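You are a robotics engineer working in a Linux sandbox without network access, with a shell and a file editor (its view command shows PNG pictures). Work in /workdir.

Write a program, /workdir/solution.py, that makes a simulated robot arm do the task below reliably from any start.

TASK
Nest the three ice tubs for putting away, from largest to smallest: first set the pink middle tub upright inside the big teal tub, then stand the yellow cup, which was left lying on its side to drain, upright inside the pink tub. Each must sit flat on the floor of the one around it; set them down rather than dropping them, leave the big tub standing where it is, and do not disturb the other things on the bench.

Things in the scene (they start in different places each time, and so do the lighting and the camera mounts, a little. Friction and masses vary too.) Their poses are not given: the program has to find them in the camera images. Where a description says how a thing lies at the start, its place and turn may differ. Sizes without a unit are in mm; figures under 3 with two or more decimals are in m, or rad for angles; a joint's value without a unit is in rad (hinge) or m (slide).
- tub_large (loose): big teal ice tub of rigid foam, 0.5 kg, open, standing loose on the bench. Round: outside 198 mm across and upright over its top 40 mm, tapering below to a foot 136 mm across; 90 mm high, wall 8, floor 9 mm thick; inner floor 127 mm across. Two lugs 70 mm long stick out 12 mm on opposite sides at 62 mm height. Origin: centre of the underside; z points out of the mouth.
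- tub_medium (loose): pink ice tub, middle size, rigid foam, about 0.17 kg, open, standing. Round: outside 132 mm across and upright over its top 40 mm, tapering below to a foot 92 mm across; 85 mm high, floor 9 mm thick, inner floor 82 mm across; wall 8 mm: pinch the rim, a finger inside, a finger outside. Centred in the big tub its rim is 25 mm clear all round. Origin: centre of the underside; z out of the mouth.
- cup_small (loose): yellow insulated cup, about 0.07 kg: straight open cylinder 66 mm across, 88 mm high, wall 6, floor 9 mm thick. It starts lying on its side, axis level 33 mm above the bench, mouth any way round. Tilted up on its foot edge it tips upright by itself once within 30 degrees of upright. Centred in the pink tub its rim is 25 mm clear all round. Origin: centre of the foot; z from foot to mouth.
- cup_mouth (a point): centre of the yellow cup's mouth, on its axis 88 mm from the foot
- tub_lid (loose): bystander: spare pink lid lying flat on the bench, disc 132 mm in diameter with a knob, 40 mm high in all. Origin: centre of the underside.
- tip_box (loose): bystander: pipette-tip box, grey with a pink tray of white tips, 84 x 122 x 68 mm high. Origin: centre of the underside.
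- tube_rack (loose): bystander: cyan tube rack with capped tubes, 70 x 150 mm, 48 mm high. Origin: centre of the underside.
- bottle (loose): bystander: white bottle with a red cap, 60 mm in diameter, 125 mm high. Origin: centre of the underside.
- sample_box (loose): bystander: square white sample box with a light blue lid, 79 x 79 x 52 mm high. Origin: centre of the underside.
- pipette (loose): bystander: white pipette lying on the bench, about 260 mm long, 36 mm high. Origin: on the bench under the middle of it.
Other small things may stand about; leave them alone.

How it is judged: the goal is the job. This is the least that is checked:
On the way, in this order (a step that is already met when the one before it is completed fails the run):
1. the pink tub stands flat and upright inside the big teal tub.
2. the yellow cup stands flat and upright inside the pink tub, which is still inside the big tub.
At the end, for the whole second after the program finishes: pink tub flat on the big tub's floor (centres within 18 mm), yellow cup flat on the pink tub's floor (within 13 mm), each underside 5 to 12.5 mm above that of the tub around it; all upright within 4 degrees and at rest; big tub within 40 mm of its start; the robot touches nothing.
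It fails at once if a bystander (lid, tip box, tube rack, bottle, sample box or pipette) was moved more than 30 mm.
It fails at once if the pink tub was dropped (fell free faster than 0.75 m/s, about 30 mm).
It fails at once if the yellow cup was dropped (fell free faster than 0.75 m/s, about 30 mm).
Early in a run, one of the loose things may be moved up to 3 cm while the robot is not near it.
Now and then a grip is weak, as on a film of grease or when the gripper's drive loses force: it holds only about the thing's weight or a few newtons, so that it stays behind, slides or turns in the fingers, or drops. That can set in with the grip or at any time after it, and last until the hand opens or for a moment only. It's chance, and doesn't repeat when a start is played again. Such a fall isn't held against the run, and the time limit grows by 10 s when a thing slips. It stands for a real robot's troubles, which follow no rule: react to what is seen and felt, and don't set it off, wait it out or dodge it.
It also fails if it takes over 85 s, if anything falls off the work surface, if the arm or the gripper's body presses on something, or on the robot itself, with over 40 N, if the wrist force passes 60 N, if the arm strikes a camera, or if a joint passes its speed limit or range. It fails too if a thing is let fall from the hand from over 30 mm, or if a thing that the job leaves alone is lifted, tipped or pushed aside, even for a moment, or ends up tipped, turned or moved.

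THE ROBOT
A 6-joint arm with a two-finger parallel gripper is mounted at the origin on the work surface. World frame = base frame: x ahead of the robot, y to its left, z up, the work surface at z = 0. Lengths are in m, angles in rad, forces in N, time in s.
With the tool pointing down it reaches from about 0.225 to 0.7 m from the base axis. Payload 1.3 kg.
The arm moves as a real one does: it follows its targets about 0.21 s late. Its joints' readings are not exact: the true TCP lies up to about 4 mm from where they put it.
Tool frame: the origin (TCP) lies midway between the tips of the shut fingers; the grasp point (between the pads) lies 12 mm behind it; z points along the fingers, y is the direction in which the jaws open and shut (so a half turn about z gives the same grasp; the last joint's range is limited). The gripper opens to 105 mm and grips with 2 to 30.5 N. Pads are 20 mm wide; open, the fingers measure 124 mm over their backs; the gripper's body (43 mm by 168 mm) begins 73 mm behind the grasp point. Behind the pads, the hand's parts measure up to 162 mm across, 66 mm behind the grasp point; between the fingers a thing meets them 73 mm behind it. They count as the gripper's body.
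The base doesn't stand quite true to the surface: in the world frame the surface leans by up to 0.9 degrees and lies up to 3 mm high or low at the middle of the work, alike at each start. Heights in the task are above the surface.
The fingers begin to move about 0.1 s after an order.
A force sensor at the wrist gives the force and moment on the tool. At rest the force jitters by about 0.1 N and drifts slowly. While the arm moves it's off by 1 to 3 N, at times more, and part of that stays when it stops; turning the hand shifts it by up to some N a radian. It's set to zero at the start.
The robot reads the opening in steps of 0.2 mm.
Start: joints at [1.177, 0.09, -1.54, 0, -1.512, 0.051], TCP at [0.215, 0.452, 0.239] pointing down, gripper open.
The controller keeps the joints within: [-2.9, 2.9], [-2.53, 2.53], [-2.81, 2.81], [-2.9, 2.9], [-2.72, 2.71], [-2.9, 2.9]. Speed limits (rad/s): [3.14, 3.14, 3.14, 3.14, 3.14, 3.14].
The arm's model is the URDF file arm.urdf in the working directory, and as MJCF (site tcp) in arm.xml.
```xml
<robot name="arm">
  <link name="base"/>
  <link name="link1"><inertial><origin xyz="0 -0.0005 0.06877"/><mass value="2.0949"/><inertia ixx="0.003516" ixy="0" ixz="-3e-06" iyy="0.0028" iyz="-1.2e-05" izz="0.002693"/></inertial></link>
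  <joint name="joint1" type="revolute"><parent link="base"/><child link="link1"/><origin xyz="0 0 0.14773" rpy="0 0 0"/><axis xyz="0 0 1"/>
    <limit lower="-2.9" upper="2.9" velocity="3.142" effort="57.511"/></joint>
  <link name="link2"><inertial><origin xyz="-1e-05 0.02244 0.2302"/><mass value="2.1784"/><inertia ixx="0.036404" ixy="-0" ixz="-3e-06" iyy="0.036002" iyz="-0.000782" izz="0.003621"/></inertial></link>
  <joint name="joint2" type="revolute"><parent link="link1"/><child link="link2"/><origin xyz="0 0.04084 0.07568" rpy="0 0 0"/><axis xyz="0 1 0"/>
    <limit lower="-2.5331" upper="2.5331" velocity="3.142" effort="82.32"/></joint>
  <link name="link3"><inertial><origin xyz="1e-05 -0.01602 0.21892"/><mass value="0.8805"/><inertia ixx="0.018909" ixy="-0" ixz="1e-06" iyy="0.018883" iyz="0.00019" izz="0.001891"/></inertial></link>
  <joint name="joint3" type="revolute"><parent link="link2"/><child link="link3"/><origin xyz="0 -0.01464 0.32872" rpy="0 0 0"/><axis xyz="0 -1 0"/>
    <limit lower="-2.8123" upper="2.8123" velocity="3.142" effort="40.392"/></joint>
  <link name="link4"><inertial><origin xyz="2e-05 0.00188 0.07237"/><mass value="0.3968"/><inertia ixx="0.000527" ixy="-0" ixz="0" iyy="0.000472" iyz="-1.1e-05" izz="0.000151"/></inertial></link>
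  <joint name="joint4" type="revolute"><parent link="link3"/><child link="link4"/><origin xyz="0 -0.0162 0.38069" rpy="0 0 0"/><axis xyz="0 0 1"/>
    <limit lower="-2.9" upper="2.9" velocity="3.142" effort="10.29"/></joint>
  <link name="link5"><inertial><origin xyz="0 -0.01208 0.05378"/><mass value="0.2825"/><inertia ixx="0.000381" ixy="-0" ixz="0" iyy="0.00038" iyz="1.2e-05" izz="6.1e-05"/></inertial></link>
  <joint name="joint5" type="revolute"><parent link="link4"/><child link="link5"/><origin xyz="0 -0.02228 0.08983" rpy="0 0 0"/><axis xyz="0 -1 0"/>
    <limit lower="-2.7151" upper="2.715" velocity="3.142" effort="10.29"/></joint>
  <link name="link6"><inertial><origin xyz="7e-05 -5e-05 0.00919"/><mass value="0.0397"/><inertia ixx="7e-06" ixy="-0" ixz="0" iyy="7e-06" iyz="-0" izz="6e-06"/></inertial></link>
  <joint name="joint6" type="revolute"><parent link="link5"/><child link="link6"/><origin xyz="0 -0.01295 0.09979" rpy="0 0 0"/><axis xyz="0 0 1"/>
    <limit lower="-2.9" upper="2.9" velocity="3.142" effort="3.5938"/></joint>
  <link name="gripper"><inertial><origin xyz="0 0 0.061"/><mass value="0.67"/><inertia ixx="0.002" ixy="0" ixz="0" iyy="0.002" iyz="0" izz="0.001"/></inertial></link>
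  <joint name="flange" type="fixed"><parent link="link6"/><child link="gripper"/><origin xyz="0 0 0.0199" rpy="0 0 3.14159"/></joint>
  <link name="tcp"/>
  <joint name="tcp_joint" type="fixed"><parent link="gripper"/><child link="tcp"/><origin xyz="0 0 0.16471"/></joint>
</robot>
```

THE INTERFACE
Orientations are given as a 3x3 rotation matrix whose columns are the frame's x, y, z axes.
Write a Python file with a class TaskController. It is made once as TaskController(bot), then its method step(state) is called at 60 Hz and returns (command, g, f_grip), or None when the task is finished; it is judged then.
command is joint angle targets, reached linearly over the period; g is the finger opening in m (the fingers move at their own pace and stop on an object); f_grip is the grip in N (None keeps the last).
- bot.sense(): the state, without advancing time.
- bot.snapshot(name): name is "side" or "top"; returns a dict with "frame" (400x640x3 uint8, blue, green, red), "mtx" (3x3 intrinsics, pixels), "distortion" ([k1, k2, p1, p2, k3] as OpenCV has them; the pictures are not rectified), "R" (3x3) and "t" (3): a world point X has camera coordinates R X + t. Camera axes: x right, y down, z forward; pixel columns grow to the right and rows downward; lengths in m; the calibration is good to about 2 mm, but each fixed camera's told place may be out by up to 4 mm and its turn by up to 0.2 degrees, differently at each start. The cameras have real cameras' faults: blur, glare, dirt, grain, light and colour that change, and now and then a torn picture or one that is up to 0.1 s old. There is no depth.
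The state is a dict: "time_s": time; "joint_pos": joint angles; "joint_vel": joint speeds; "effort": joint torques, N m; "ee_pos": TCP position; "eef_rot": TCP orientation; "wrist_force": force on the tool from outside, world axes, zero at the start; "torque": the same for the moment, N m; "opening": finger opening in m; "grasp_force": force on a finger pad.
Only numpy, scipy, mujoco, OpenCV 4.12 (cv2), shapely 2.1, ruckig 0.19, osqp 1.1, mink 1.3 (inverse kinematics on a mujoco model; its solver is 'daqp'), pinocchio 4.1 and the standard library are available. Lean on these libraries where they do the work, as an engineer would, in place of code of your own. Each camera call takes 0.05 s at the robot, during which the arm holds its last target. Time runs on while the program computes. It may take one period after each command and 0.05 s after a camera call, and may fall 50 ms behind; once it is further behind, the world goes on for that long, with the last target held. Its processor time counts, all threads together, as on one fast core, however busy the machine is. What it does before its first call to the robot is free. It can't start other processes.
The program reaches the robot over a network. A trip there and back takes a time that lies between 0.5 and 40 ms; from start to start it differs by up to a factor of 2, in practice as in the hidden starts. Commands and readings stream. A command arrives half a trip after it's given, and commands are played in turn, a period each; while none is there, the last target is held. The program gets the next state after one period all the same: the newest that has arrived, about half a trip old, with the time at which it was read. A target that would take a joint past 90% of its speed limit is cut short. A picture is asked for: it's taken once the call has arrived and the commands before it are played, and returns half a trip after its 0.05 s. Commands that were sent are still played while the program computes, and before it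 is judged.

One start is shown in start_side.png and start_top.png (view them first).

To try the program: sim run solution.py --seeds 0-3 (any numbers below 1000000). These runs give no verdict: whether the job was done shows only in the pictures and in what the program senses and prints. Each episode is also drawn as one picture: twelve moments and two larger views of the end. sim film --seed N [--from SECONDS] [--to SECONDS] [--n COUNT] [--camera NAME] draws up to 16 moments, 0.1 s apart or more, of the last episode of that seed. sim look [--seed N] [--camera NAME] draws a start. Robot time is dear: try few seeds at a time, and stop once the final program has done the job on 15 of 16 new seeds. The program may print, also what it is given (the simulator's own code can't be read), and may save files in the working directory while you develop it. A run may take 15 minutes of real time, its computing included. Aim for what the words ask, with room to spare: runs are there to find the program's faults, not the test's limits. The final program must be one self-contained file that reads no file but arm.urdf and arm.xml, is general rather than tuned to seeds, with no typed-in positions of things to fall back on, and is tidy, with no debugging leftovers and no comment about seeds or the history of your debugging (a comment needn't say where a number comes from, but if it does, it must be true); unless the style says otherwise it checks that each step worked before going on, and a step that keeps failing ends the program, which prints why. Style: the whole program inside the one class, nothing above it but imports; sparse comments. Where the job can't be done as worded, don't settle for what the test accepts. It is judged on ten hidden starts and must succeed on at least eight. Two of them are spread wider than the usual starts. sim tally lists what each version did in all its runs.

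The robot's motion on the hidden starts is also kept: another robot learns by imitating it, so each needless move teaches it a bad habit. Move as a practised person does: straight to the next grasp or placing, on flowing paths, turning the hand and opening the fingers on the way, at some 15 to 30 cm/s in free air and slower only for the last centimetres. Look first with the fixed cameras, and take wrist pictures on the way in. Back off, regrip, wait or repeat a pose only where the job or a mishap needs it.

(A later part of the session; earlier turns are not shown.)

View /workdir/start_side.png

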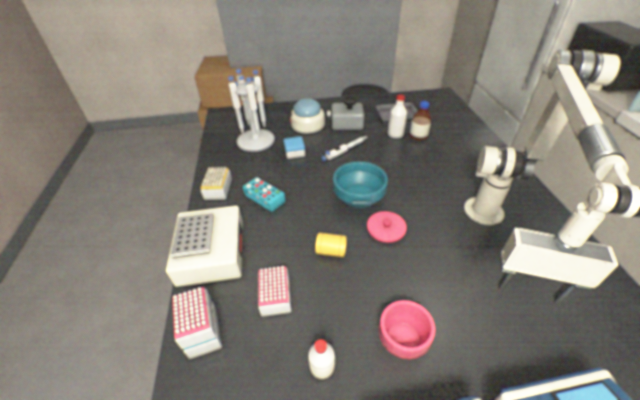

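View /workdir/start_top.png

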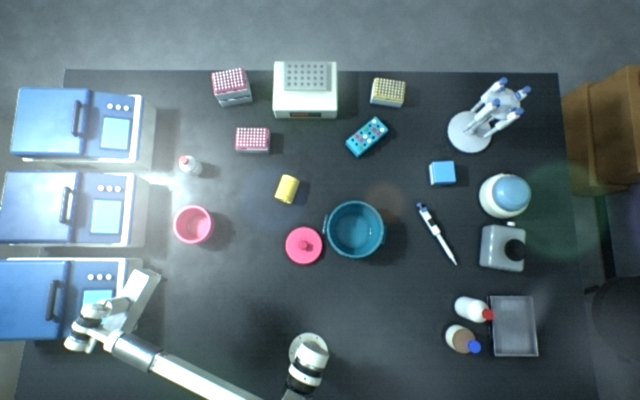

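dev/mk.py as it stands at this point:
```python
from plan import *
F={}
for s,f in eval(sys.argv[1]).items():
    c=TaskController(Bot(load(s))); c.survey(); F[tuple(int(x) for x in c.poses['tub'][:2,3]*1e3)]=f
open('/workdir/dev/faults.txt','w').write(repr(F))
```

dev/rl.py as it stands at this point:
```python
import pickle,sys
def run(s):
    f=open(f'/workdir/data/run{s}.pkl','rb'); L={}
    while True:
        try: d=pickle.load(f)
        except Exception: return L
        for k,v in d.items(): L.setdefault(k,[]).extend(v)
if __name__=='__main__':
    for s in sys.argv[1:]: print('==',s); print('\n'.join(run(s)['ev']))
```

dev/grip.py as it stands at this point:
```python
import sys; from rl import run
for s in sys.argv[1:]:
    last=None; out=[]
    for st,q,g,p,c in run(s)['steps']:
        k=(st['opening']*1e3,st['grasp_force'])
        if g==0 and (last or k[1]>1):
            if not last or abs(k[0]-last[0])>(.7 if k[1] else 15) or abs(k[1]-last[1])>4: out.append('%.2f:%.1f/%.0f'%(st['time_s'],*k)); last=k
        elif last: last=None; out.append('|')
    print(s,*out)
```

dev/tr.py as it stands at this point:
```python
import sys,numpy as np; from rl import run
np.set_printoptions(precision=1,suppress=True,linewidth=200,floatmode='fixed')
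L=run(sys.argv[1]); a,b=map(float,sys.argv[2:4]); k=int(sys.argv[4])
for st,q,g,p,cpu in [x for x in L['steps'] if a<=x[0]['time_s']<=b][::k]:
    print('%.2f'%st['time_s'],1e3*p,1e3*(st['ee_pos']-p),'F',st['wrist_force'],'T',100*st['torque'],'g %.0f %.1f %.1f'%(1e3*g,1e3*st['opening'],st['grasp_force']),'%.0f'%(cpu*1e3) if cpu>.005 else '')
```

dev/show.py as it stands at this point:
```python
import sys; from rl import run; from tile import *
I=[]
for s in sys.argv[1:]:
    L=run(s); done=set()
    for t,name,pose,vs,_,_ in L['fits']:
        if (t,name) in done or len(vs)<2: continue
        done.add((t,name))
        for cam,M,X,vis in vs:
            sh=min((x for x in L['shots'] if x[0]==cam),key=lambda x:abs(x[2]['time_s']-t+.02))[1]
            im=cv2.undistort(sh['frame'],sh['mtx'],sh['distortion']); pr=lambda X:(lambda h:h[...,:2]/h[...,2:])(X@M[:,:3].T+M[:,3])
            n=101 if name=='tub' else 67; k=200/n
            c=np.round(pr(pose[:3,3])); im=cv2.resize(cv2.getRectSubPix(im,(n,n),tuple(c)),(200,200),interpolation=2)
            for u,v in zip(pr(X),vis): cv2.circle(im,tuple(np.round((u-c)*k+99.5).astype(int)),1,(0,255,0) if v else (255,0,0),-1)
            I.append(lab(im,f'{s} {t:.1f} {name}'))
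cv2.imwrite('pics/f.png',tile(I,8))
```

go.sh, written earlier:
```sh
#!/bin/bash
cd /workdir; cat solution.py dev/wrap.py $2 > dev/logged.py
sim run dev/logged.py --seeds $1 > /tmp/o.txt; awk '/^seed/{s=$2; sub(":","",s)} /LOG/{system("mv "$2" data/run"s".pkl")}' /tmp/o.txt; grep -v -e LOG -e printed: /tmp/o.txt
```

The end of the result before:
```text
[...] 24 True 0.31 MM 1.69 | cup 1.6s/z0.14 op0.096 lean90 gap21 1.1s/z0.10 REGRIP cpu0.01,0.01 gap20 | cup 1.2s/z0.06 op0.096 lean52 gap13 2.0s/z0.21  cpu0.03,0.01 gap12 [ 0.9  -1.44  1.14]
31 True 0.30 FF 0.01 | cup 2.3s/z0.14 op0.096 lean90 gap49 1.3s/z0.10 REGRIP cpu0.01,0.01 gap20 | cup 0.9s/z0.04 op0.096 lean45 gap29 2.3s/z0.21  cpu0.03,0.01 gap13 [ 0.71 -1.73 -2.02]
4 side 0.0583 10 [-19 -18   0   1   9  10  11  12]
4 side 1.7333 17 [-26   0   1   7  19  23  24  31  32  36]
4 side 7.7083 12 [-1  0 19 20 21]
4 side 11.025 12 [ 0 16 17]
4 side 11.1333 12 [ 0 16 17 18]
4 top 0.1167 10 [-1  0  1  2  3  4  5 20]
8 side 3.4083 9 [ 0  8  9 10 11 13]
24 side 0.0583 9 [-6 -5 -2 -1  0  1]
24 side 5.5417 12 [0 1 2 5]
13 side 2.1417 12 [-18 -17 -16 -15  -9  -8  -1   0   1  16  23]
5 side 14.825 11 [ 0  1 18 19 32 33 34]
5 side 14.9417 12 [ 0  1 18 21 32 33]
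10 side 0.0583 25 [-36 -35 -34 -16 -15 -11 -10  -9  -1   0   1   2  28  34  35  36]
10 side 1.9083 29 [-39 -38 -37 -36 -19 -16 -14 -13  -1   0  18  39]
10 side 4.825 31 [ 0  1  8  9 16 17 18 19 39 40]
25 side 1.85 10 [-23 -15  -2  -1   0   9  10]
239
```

```bash
cd /workdir; python dev/mk.py "{10:('pink',1.2,9,2),16:('pink',0.1,.6,'open'),20:('pink',1.25,.25,'open'),25:('cup',1.9,.25,'open'),29:('cup',0.1,.7,'open'),33:('pink',1.2,.2,'open')}"; bash dev/go.sh 10,16,20,25,29,33 dev/inject.py; python dev/rl.py 10 16 20 25 29 33 | grep -v -e ' fit ' -e mouth -e '^0\.1'
```

```text
seed 10: ran (23.03 s, 0.68 s of it while the program computed)
  peaks (forces smoothed over 0.04 s; joint_speed as a share of its limit): {'wrist_N': 7.06, 'joint_speed': 0.46}
    fault ('pink', 1.2, 9, 2)
    3.6 s, pink tub: it slipped in the fingers
    6.8 s, pink tub: it slipped in the fingers
    Done: all three are nested.
    offsets [0.2 3.2] [0.8 0.3] mouth 5.8
seed 16: ran (21.49 s, 0.61 s of it while the program computed)
  peaks (forces smoothed over 0.04 s; joint_speed as a share of its limit): {'wrist_N': 8.09, 'joint_speed': 0.63}
    fault ('pink', 0.1, 0.6, 'open')
    3.6 s, pink tub: it slipped in the fingers
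    Done: all three are nested.
    offsets [ 0.3 -0.4] [5.5 3.5] mouth 4.0
seed 20: ran (21.39 s, 0.7 s of it while the program computed)
  peaks (forces smoothed over 0.04 s; joint_speed as a share of its limit): {'wrist_N': 7.56, 'joint_speed': 0.62}
    fault ('pink', 1.25, 0.25, 'open')
    5.9 s, pink tub: it slipped in the fingers
    Done: all three are nested.
    offsets [ 5.3 -0.9] [-0.1 -1.1] mouth 5.5
seed 25: ran (15.56 s, 0.82 s of it while the program computed)
  peaks (forces smoothed over 0.04 s; joint_speed as a share of its limit): {'wrist_N': 3.2, 'joint_speed': 0.55}
    fault ('cup', 1.9, 0.25, 'open')
    13.2 s, yellow cup: it slipped in the fingers
    Done: all three are nested.
    offsets [ 4.  -0.5] [-3.2  7.4] mouth 1.4
seed 29: ran (21.17 s, 0.88 s of it while the program computed)
  peaks (forces smoothed over 0.04 s; joint_speed as a share of its limit): {'wrist_N': 7.72, 'joint_speed': 0.35}
    fault ('cup', 0.1, 0.7, 'open')
    11.5 s, yellow cup: it slipped in the fingers
    Done: all three are nested.
    offsets [2.1 2. ] [ 0.4 -0.4] mouth 4.7
seed 33: ran (23.05 s, 0.99 s of it while the program computed)
  peaks (forces smoothed over 0.04 s; joint_speed as a share of its limit): {'wrist_N': 7.24, 'joint_speed': 0.63}
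    fault ('pink', 1.2, 0.2, 'open')
    4.9 s, pink tub: it slipped in the fingers
    Done: all three are nested.
    offsets [ 0.9 -0.2] [0.9 0.5] mouth 5.1
seed 10 drawn, picture: /workdir/pics/film_61_10.png
seed 16 drawn, picture: /workdir/pics/film_61_16.png
seed 20 drawn, picture: /workdir/pics/film_61_20.png
seed 25 drawn, picture: /workdir/pics/film_61_25.png
seed 29 drawn, picture: /workdir/pics/film_61_29.png
seed 33 drawn, picture: /workdir/pics/film_61_33.png
6 run
== 10
2.88 held w 8.8 lean 0 q [ 0.6  0.3 -1.6 -0.  -1.1  0.6]
4.07 relocate pink True [469.  338.6  54.8] [ 0.  0. 10.]
4.17 relocate pink True [471.3 342.7  62.7] [ 0.  0. 10.]
4.29 relocate pink True [472.6 345.   67.3] [ 0.  0. 10.]
4.40 relocate pink True [473.4 346.6  70.2] [ 0.  0. 10.]
4.51 relocate pink True [476.7 352.3  81.4] [ 0.  0. 10.]
4.62 relocate pink True [476.6 352.4  81.2] [ 0.  0. 10.]
4.62 pick pink
6.55 held w 8.8 lean 0 q [ 0.6  0.3 -1.6 -0.  -1.2  0.6]
7.65 relocate pink True [462.9 328.5  35. ] [ 0.  0. 10.]
7.76 relocate pink True [462.5 327.7  33.3] [ 0.  0. 10.]
7.76 pick pink
9.31 held w 8.8 lean 0 q [ 0.6  0.3 -1.7 -0.  -1.1  0.6]
12.29 lower [  0.4  -1.7 -94.1] turn 0 q [-0.4  0.1 -1.7 -0.  -1.3  0.1]
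14.01 touch above -3.5 [ 425.3 -232.6   64.2]
14.31 pick cup
16.88 held w 65.9 lean 45 q [ 0.2  1.  -1.  -0.6 -1.6 -0.9]
19.22 lower [ -2.8  -6.5 -84. ] turn 0 q [-0.6  0.4 -1.4  0.6 -1.8 -2.2]
20.56 touch above 2.6 [ 453.2 -169.8   94.3]
== 16
3.13 held w 8.8 lean 0 q [ 0.4  0.3 -1.8 -0.  -1.1 -0.1]
5.00 relocate pink True [449.3 237.1  30.9] [ 0.  0. 10.]
5.11 relocate pink True [449.1 236.7  30.2] [ 0.  0. 10.]
5.11 pick pink
6.61 held w 9.7 lean 0 q [ 0.4  0.3 -1.7 -0.  -1.1 -0.1]
9.62 lower [ -0.6   6.3 -94.3] turn 0 q [-0.6  0.1 -1.7  0.  -1.3 -0.1]
11.97 touch above -11.6 [ 402.8 -295.4   56.4]
12.28 pick cup
14.95 held w 65.7 lean 52 q [-0.2  0.9 -1.1  0.3 -1.8  0.5]
17.60 lower [  0.9   0.3 -80.8] turn 7 q [-0.8  0.5 -1.4  0.7 -1.8 -2.2]
19.02 touch above 2.6 [ 437.5 -238.    98.6]
== 20
4.32 held w 9.9 lean 0 q [-0.5  0.1 -1.9 -0.  -1.1 -0.7]
6.42 find pink [489.3 -97.5  40.9] [1.1 1.9 9.8] 0.57 1.28
6.42 relocate pink True [489.4 -97.6  40.9] [1.1 1.9 9.8]
6.71 relocate pink True [490.4 -98.5  39.7] [0.6 1.9 9.8]
6.71 pick pink
8.82 held w 9.9 lean 0 q [-0.1  0.4 -1.6 -0.2 -1.2 -0.5]
10.86 lower [ -5.9   0.1 -94.1] turn 0 q [ 0.1  0.3 -1.4  0.  -1.4 -0.1]
11.99 touch above 8.1 [561.7  42.1  74.5]
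12.29 pick cup
15.16 held w 65.7 lean 52 q [ 0.4  0.1 -2.1  0.8 -0.5 -1.3]
17.54 lower [ -1.4   3.2 -85.4] turn 0 q [-0.2  0.4 -1.5  0.9 -1.5  1.2]
18.98 touch above 1.5 [553.  112.7  90.2]
== 25
2.88 held w 9.0 lean 0 q [ 0.6 -0.  -2.  -0.  -1.1  0. ]
6.23 lower [  4.2  -2.7 -93.7] turn 0 q [-0.7  0.6 -1.1 -0.  -1.4  0.4]
7.80 touch above -1.3 [ 493.5 -415.8   67.9]
8.10 pick cup
10.90 held w 65.7 lean 45 q [-0.4  0.7 -1.4  0.7 -1.4  1. ]
13.72 find cup [ 543.  -376.2   67.5] [0.1 1.6 9.9] 0.35 0.77
13.72 relocate cup True [ 543.  -372.7   67.5] [ -0.  -0. -10.]
14.18 relocate cup True [ 543.  -374.5   66.9] [ -0.  -0. -10.]
== 29
3.81 held w 9.2 lean 20 q [ 0.4  0.7 -1.2  0.2 -1.  -0.7]
6.38 lower [  2.2  -0.1 -94.2] turn 0 q [-0.2  0.2 -1.6  0.3 -1.2 -1.3]
7.92 touch above -0.1 [574.4 -25.4  67.4]
8.20 pick cup
10.98 held w 65.7 lean 45 q [-0.3  0.6 -1.6 -0.6 -1.5 -0.7]
13.12 relocate cup True [ 367.9 -313.4   35.1] [ 7.2  6.9 -0. ]
13.23 relocate cup True [ 367.9 -313.4   35.1] [ 7.2  6.9 -0. ]
13.23 pick cup
14.81 held w 65.7 lean 45 q [-0.3  0.5 -1.7 -0.7 -1.4 -0.7]
17.31 lower [ -0.9  -1.6 -87.2] turn 0 q [-0.3  0.3 -1.5  0.7 -1.6 -2. ]
18.69 touch above 2.8 [517.6  11.   90.2]
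== 33
3.29 held w 8.8 lean 0 q [ 0.4  0.2 -1.8 -0.  -1.1  0.7]
5.31 find pink [489.  -69.2  68.9] [ 4.4 -8.   4.1] 0.61 1.36
5.31 relocate pink True [489.2 -69.2  68.9] [ 4.5 -7.9  4.1]
5.90 relocate pink True [493.4 -70.   66.8] [ 4.8 -7.7  4.2]
6.02 relocate pink True [493.5 -71.   66.2] [ 4.8 -7.7  4.1]
6.02 pick pink
8.78 held w 9.5 lean 20 q [-0.3  0.9 -1.   0.5 -1.9 -2.4]
11.45 lower [  5.8  -3.5 -95.5] turn 0 q [-0.6  0.4 -1.3  0.1 -1.7  0.1]
12.97 touch above 1.0 [ 404.4 -312.2   68.5]
13.28 pick cup
16.27 held w 65.7 lean 45 q [-0.1  0.9 -1.   0.5 -1.8  0.6]
19.06 lower [  0.4  -0.1 -89.8] turn 0 q [-0.8  0.5 -1.3  0.7 -1.8 -2.2]
20.57 touch above -1.3 [ 451.5 -261.1   84.7]
```

```bash
cd /workdir; python dev/rl.py 10 | sed -n 8,32p; python dev/rl.py 16 | sed -n 8,24p; python dev/rl.py 25 | tail -16; python dev/grip.py 10 16 20 25 29 33; python dev/tr.py 16 11.2 12.1 3;python dev/show.py 16 25
```

View /workdir/pics/f.png

View /workdir/pics/film_61_33.png

```text
0.11 pick pink
1.87   fit pink rest ['side'] d [-1.5 -0.4  0. ] ang 0.0 score 0.46 seen 0.95 True
2.88 held w 8.8 lean 0 q [ 0.6  0.3 -1.6 -0.  -1.1  0.6]
4.07   fit pink free  d [-2.5  5.7 13.7] ang 5.6 score 0.41 seen 1.00 True
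4.07   fit pink rest  d [1.2 0.8 0. ] ang 0.0 score 0.40 seen 1.00 True
4.07 relocate pink True [469.  338.6  54.8] [ 0.  0. 10.]
4.17   fit pink free  d [1.8 4.  7.9] ang 3.0 score 0.43 seen 1.00 True
4.17   fit pink rest  d [0.5 0.1 0. ] ang 0.0 score 0.42 seen 1.00 True
4.17 relocate pink True [471.3 342.7  62.7] [ 0.  0. 10.]
4.29   fit pink free  d [0.2 1.6 4.6] ang 5.0 score 0.41 seen 1.00 True
4.29   fit pink rest  d [1.1 0.7 0. ] ang 0.0 score 0.40 seen 1.00 True
4.29 relocate pink True [472.6 345.   67.3] [ 0.  0. 10.]
4.40   fit pink free  d [-0.2  0.9  2.9] ang 4.8 score 0.43 seen 1.00 True
4.40   fit pink rest  d [1.  0.7 0. ] ang 0.0 score 0.42 seen 1.00 True
4.40 relocate pink True [473.4 346.6  70.2] [ 0.  0. 10.]
4.51   fit pink free  d [ 2.4  5.2 11.2] ang 4.3 score 0.45 seen 1.14 True
4.51   fit pink rest  d [0.9 0.6 0. ] ang 0.0 score 0.44 seen 1.12 True
4.51 relocate pink True [476.7 352.3  81.4] [ 0.  0. 10.]
4.62   fit pink free  d [-1.  -0.5 -0.2] ang 4.2 score 0.48 seen 1.14 True
4.62   fit pink rest  d [0.9 0.5 0. ] ang 0.0 score 0.47 seen 1.12 True
4.62 relocate pink True [476.6 352.4  81.2] [ 0.  0. 10.]
4.62   fit tub rest  d [0.9 1.9 0. ] ang 0.0 score 0.50 seen 1.70 True
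4.62 pick pink
5.53   fit pink rest ['side'] d [-0.1 -0.2 -0. ] ang 0.0 score 0.45 seen 1.00 True
6.55 held w 8.8 lean 0 q [ 0.6  0.3 -1.6 -0.  -1.2  0.6]
0.11 pick pink
2.12   fit pink rest ['side'] d [-0.1 -0.   0. ] ang 0.0 score 0.40 seen 0.92 True
3.13 held w 8.8 lean 0 q [ 0.4  0.3 -1.8 -0.  -1.1 -0.1]
5.00   fit pink free  d [ -3.3  20.4 -10.9] ang 4.9 score 0.55 seen 1.17 True
5.00   fit pink rest  d [-0.2  0.2  0. ] ang 0.0 score 0.52 seen 1.19 True
5.00 relocate pink True [449.3 237.1  30.9] [ 0.  0. 10.]
5.11   fit pink free  d [-0.  -0.7 -0.6] ang 5.3 score 0.56 seen 1.19 True
5.11   fit pink rest  d [-0.2  0.3  0. ] ang 0.0 score 0.52 seen 1.19 True
5.11 relocate pink True [449.1 236.7  30.2] [ 0.  0. 10.]
5.11   fit tub rest  d [ 1.1  0.5 -0. ] ang 0.0 score 0.53 seen 1.45 True
5.11 pick pink
6.61 held w 9.7 lean 0 q [ 0.4  0.3 -1.7 -0.  -1.1 -0.1]
9.62   fit pink pinch  d [ 1.1 -6.1  0.1] ang 0.0 score 0.31 seen 1.31 True
9.62   fit pink slip  d [ 2.  -2.4 14. ] ang 2.1 score 0.61 seen 1.33 True
9.62   fit tub rest  d [1.1 0.1 0. ] ang 0.0 score 0.41 seen 1.28 True
9.62 lower [ -0.6   6.3 -94.3] turn 0 q [-0.6  0.1 -1.7  0.  -1.3 -0.1]
11.97 touch above -11.6 [ 402.8 -295.4   56.4]
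8.10   mouth side 1.30
8.10   mouth top 0.00
8.10 pick cup
9.97   fit cup rest ['side'] d [ 0.   0.7 -0. ] ang 0.7 score 0.47 seen 1.00 True
10.90 held w 65.7 lean 45 q [-0.4  0.7 -1.4  0.7 -1.4  1. ]
13.72   fit cup free  d [-0.5 -0.3  0.4] ang 0.3 score -0.20 seen 2.00 False
13.72 find cup [ 543.  -376.2   67.5] [0.1 1.6 9.9] 0.35 0.77
13.72   fit cup rest  d [0.1 3.5 0. ] ang 0.0 score 0.31 seen 0.72 True
13.72 relocate cup True [ 543.  -372.7   67.5] [ -0.  -0. -10.]
14.18   fit cup free  d [-1.5 -3.6 -0.6] ang 7.3 score 0.35 seen 0.77 True
14.18   fit cup rest  d [1.5 1.7 0. ] ang 0.0 score 0.32 seen 0.75 True
14.18 relocate cup True [ 543.  -374.5   66.9] [ -0.  -0. -10.]
14.18   fit tub rest  d [-2.3  0.9  0. ] ang 0.0 score 0.50 seen 1.72 True
14.18   fit pink rest  d [-0.3 -0.5  0. ] ang 0.0 score 0.48 seen 1.16 True
14.18   mouth side -1.37
14.18   mouth top 0.00
10 2.90:7.9/30 3.07:7.9/22 3.08:7.9/14 3.12:7.9/10 3.42:5.7/0 | 9.31:8.8/3 9.32:8.1/29 11.74:7.9/23 11.76:7.9/17 11.82:7.9/13 11.84:7.9/30 | 16.88:65.9/2 16.90:65.1/30 |
16 3.15:7.9/30 3.37:8.1/0 3.48:24.2/0 4.08:8.8/0 | 6.61:9.7/28 6.64:8.8/32 | 14.97:65.0/30 |
20 4.28:13.4/25 4.30:11.5/26 4.32:9.9/27 4.33:9.3/33 5.68:9.3/3 5.80:24.7/0 6.05:8.8/0 | 8.81:10.2/29 9.16:9.5/28 9.21:8.8/28 9.24:8.1/29 | 15.18:65.0/30 |
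25 2.88:9.0/25 2.90:8.1/31 | 10.92:64.8/30 12.92:65.1/3 13.03:81.6/0 13.28:66.6/0 13.37:48.3/0 13.43:33.1/0 13.50:17.9/0 13.60:2.6/0
29 3.81:9.2/30 | 11.00:65.0/30 11.22:65.3/4 11.33:81.8/0 12.02:66.6/0 12.10:48.3/0 12.17:33.1/0 12.23:17.9/0 12.25:14.3/1 12.27:10.4/2 12.28:7.3/1 12.30:5.1/1 12.32:3.7/0 12.33:2.6/0 12.35:1.8/0 | 14.82:65.1/30 |
33 3.31:7.9/30 4.62:8.2/2 4.74:24.2/0 4.92:8.8/0 | 8.77:10.4/27 8.78:9.5/27 | 16.29:64.8/30 |
11.21 [ 402.6 -295.3   62.5] [ 0.1 -0.0  4.5] F [-2.5  2.8 -1.0] T [ 3.7 14.4 -8.6] g 0 8.8 31.9 
11.26 [ 402.6 -295.3   61.5] [ 0.1 -0.0  4.5] F [-2.5  2.7 -1.1] T [ 4.4 14.5 -8.2] g 0 8.8 31.9 
11.31 [ 402.6 -295.3   60.5] [ 0.1 -0.0  4.4] F [-2.3  2.4 -1.5] T [ 4.4 13.8 -9.3] g 0 8.8 31.9 
11.36 [ 402.6 -295.3   59.5] [0.1 0.0 4.4] F [-2.4  2.7 -1.6] T [ 4.0 14.7 -9.5] g 0 8.8 31.9 
11.41 [ 402.6 -295.3   58.5] [0.0 0.0 4.3] F [-2.3  2.6 -1.4] T [ 4.5 16.0 -8.8] g 0 8.8 31.9 
11.46 [ 402.6 -295.3   57.7] [0.0 0.0 4.2] F [-2.3  2.7 -1.5] T [ 4.7 14.8 -9.0] g 0 8.8 31.9 
11.51 [ 402.6 -295.3   57.0] [0.1 0.0 3.9] F [-2.3  2.6 -1.5] T [ 4.2 16.1 -9.1] g 0 8.8 31.9 
11.56 [ 402.6 -295.3   56.5] [0.0 0.0 3.4] F [-2.3  2.4 -1.0] T [ 3.2 14.8 -8.9] g 0 8.8 31.9 
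11.61 [ 402.6 -295.3   56.2] [-0.0  0.0  2.8] F [-2.7  2.5 -1.3] T [ 4.2 15.0 -9.5] g 0 8.8 31.9 
11.66 [ 402.6 -295.3   56.0] [-0.0  0.1  2.2] F [-2.5  2.4 -1.4] T [ 3.5 14.9 -8.5] g 0 8.8 31.9 
11.71 [ 402.6 -295.3   56.0] [-0.0  0.1  1.6] F [-2.4  2.3 -1.4] T [ 3.9 15.5 -8.4] g 0 8.8 31.9 
11.76 [ 402.6 -295.3   56.0] [-0.0  0.1  1.0] F [-2.3  2.4 -1.1] T [ 3.3 15.4 -9.0] g 0 8.8 31.9 
11.81 [ 402.6 -295.3   56.0] [-0.0  0.0  0.7] F [-2.3  2.4 -1.3] T [ 3.2 14.3 -8.6] g 0 8.8 31.9 
11.86 [ 402.6 -295.3   56.0] [0.0 0.0 0.5] F [-2.5  2.3 -0.5] T [ 4.4 13.6 -8.0] g 0 8.8 31.9 
11.91 [ 402.6 -295.3   56.0] [ 0.1 -0.0  0.5] F [-2.5  2.5 -0.5] T [ 5.6 13.7 -8.8] g 0 8.8 31.9 
11.96 [ 402.6 -295.3   56.0] [ 0.2 -0.1  0.5] F [-2.6  2.4 -0.5] T [ 6.1 13.8 -8.2] g 0 8.8 31.9 
12.01 [ 402.6 -295.3   56.0] [ 0.2 -0.1  0.4] F [-2.6  2.4 -0.4] T [ 6.1 13.6 -8.2] g 19 8.8 31.9 
12.06 [ 402.6 -295.3   56.0] [ 0.3 -0.1  0.5] F [-2.7  2.6 -0.1] T [ 5.8 14.1 -8.3] g 19 8.8 31.9
```

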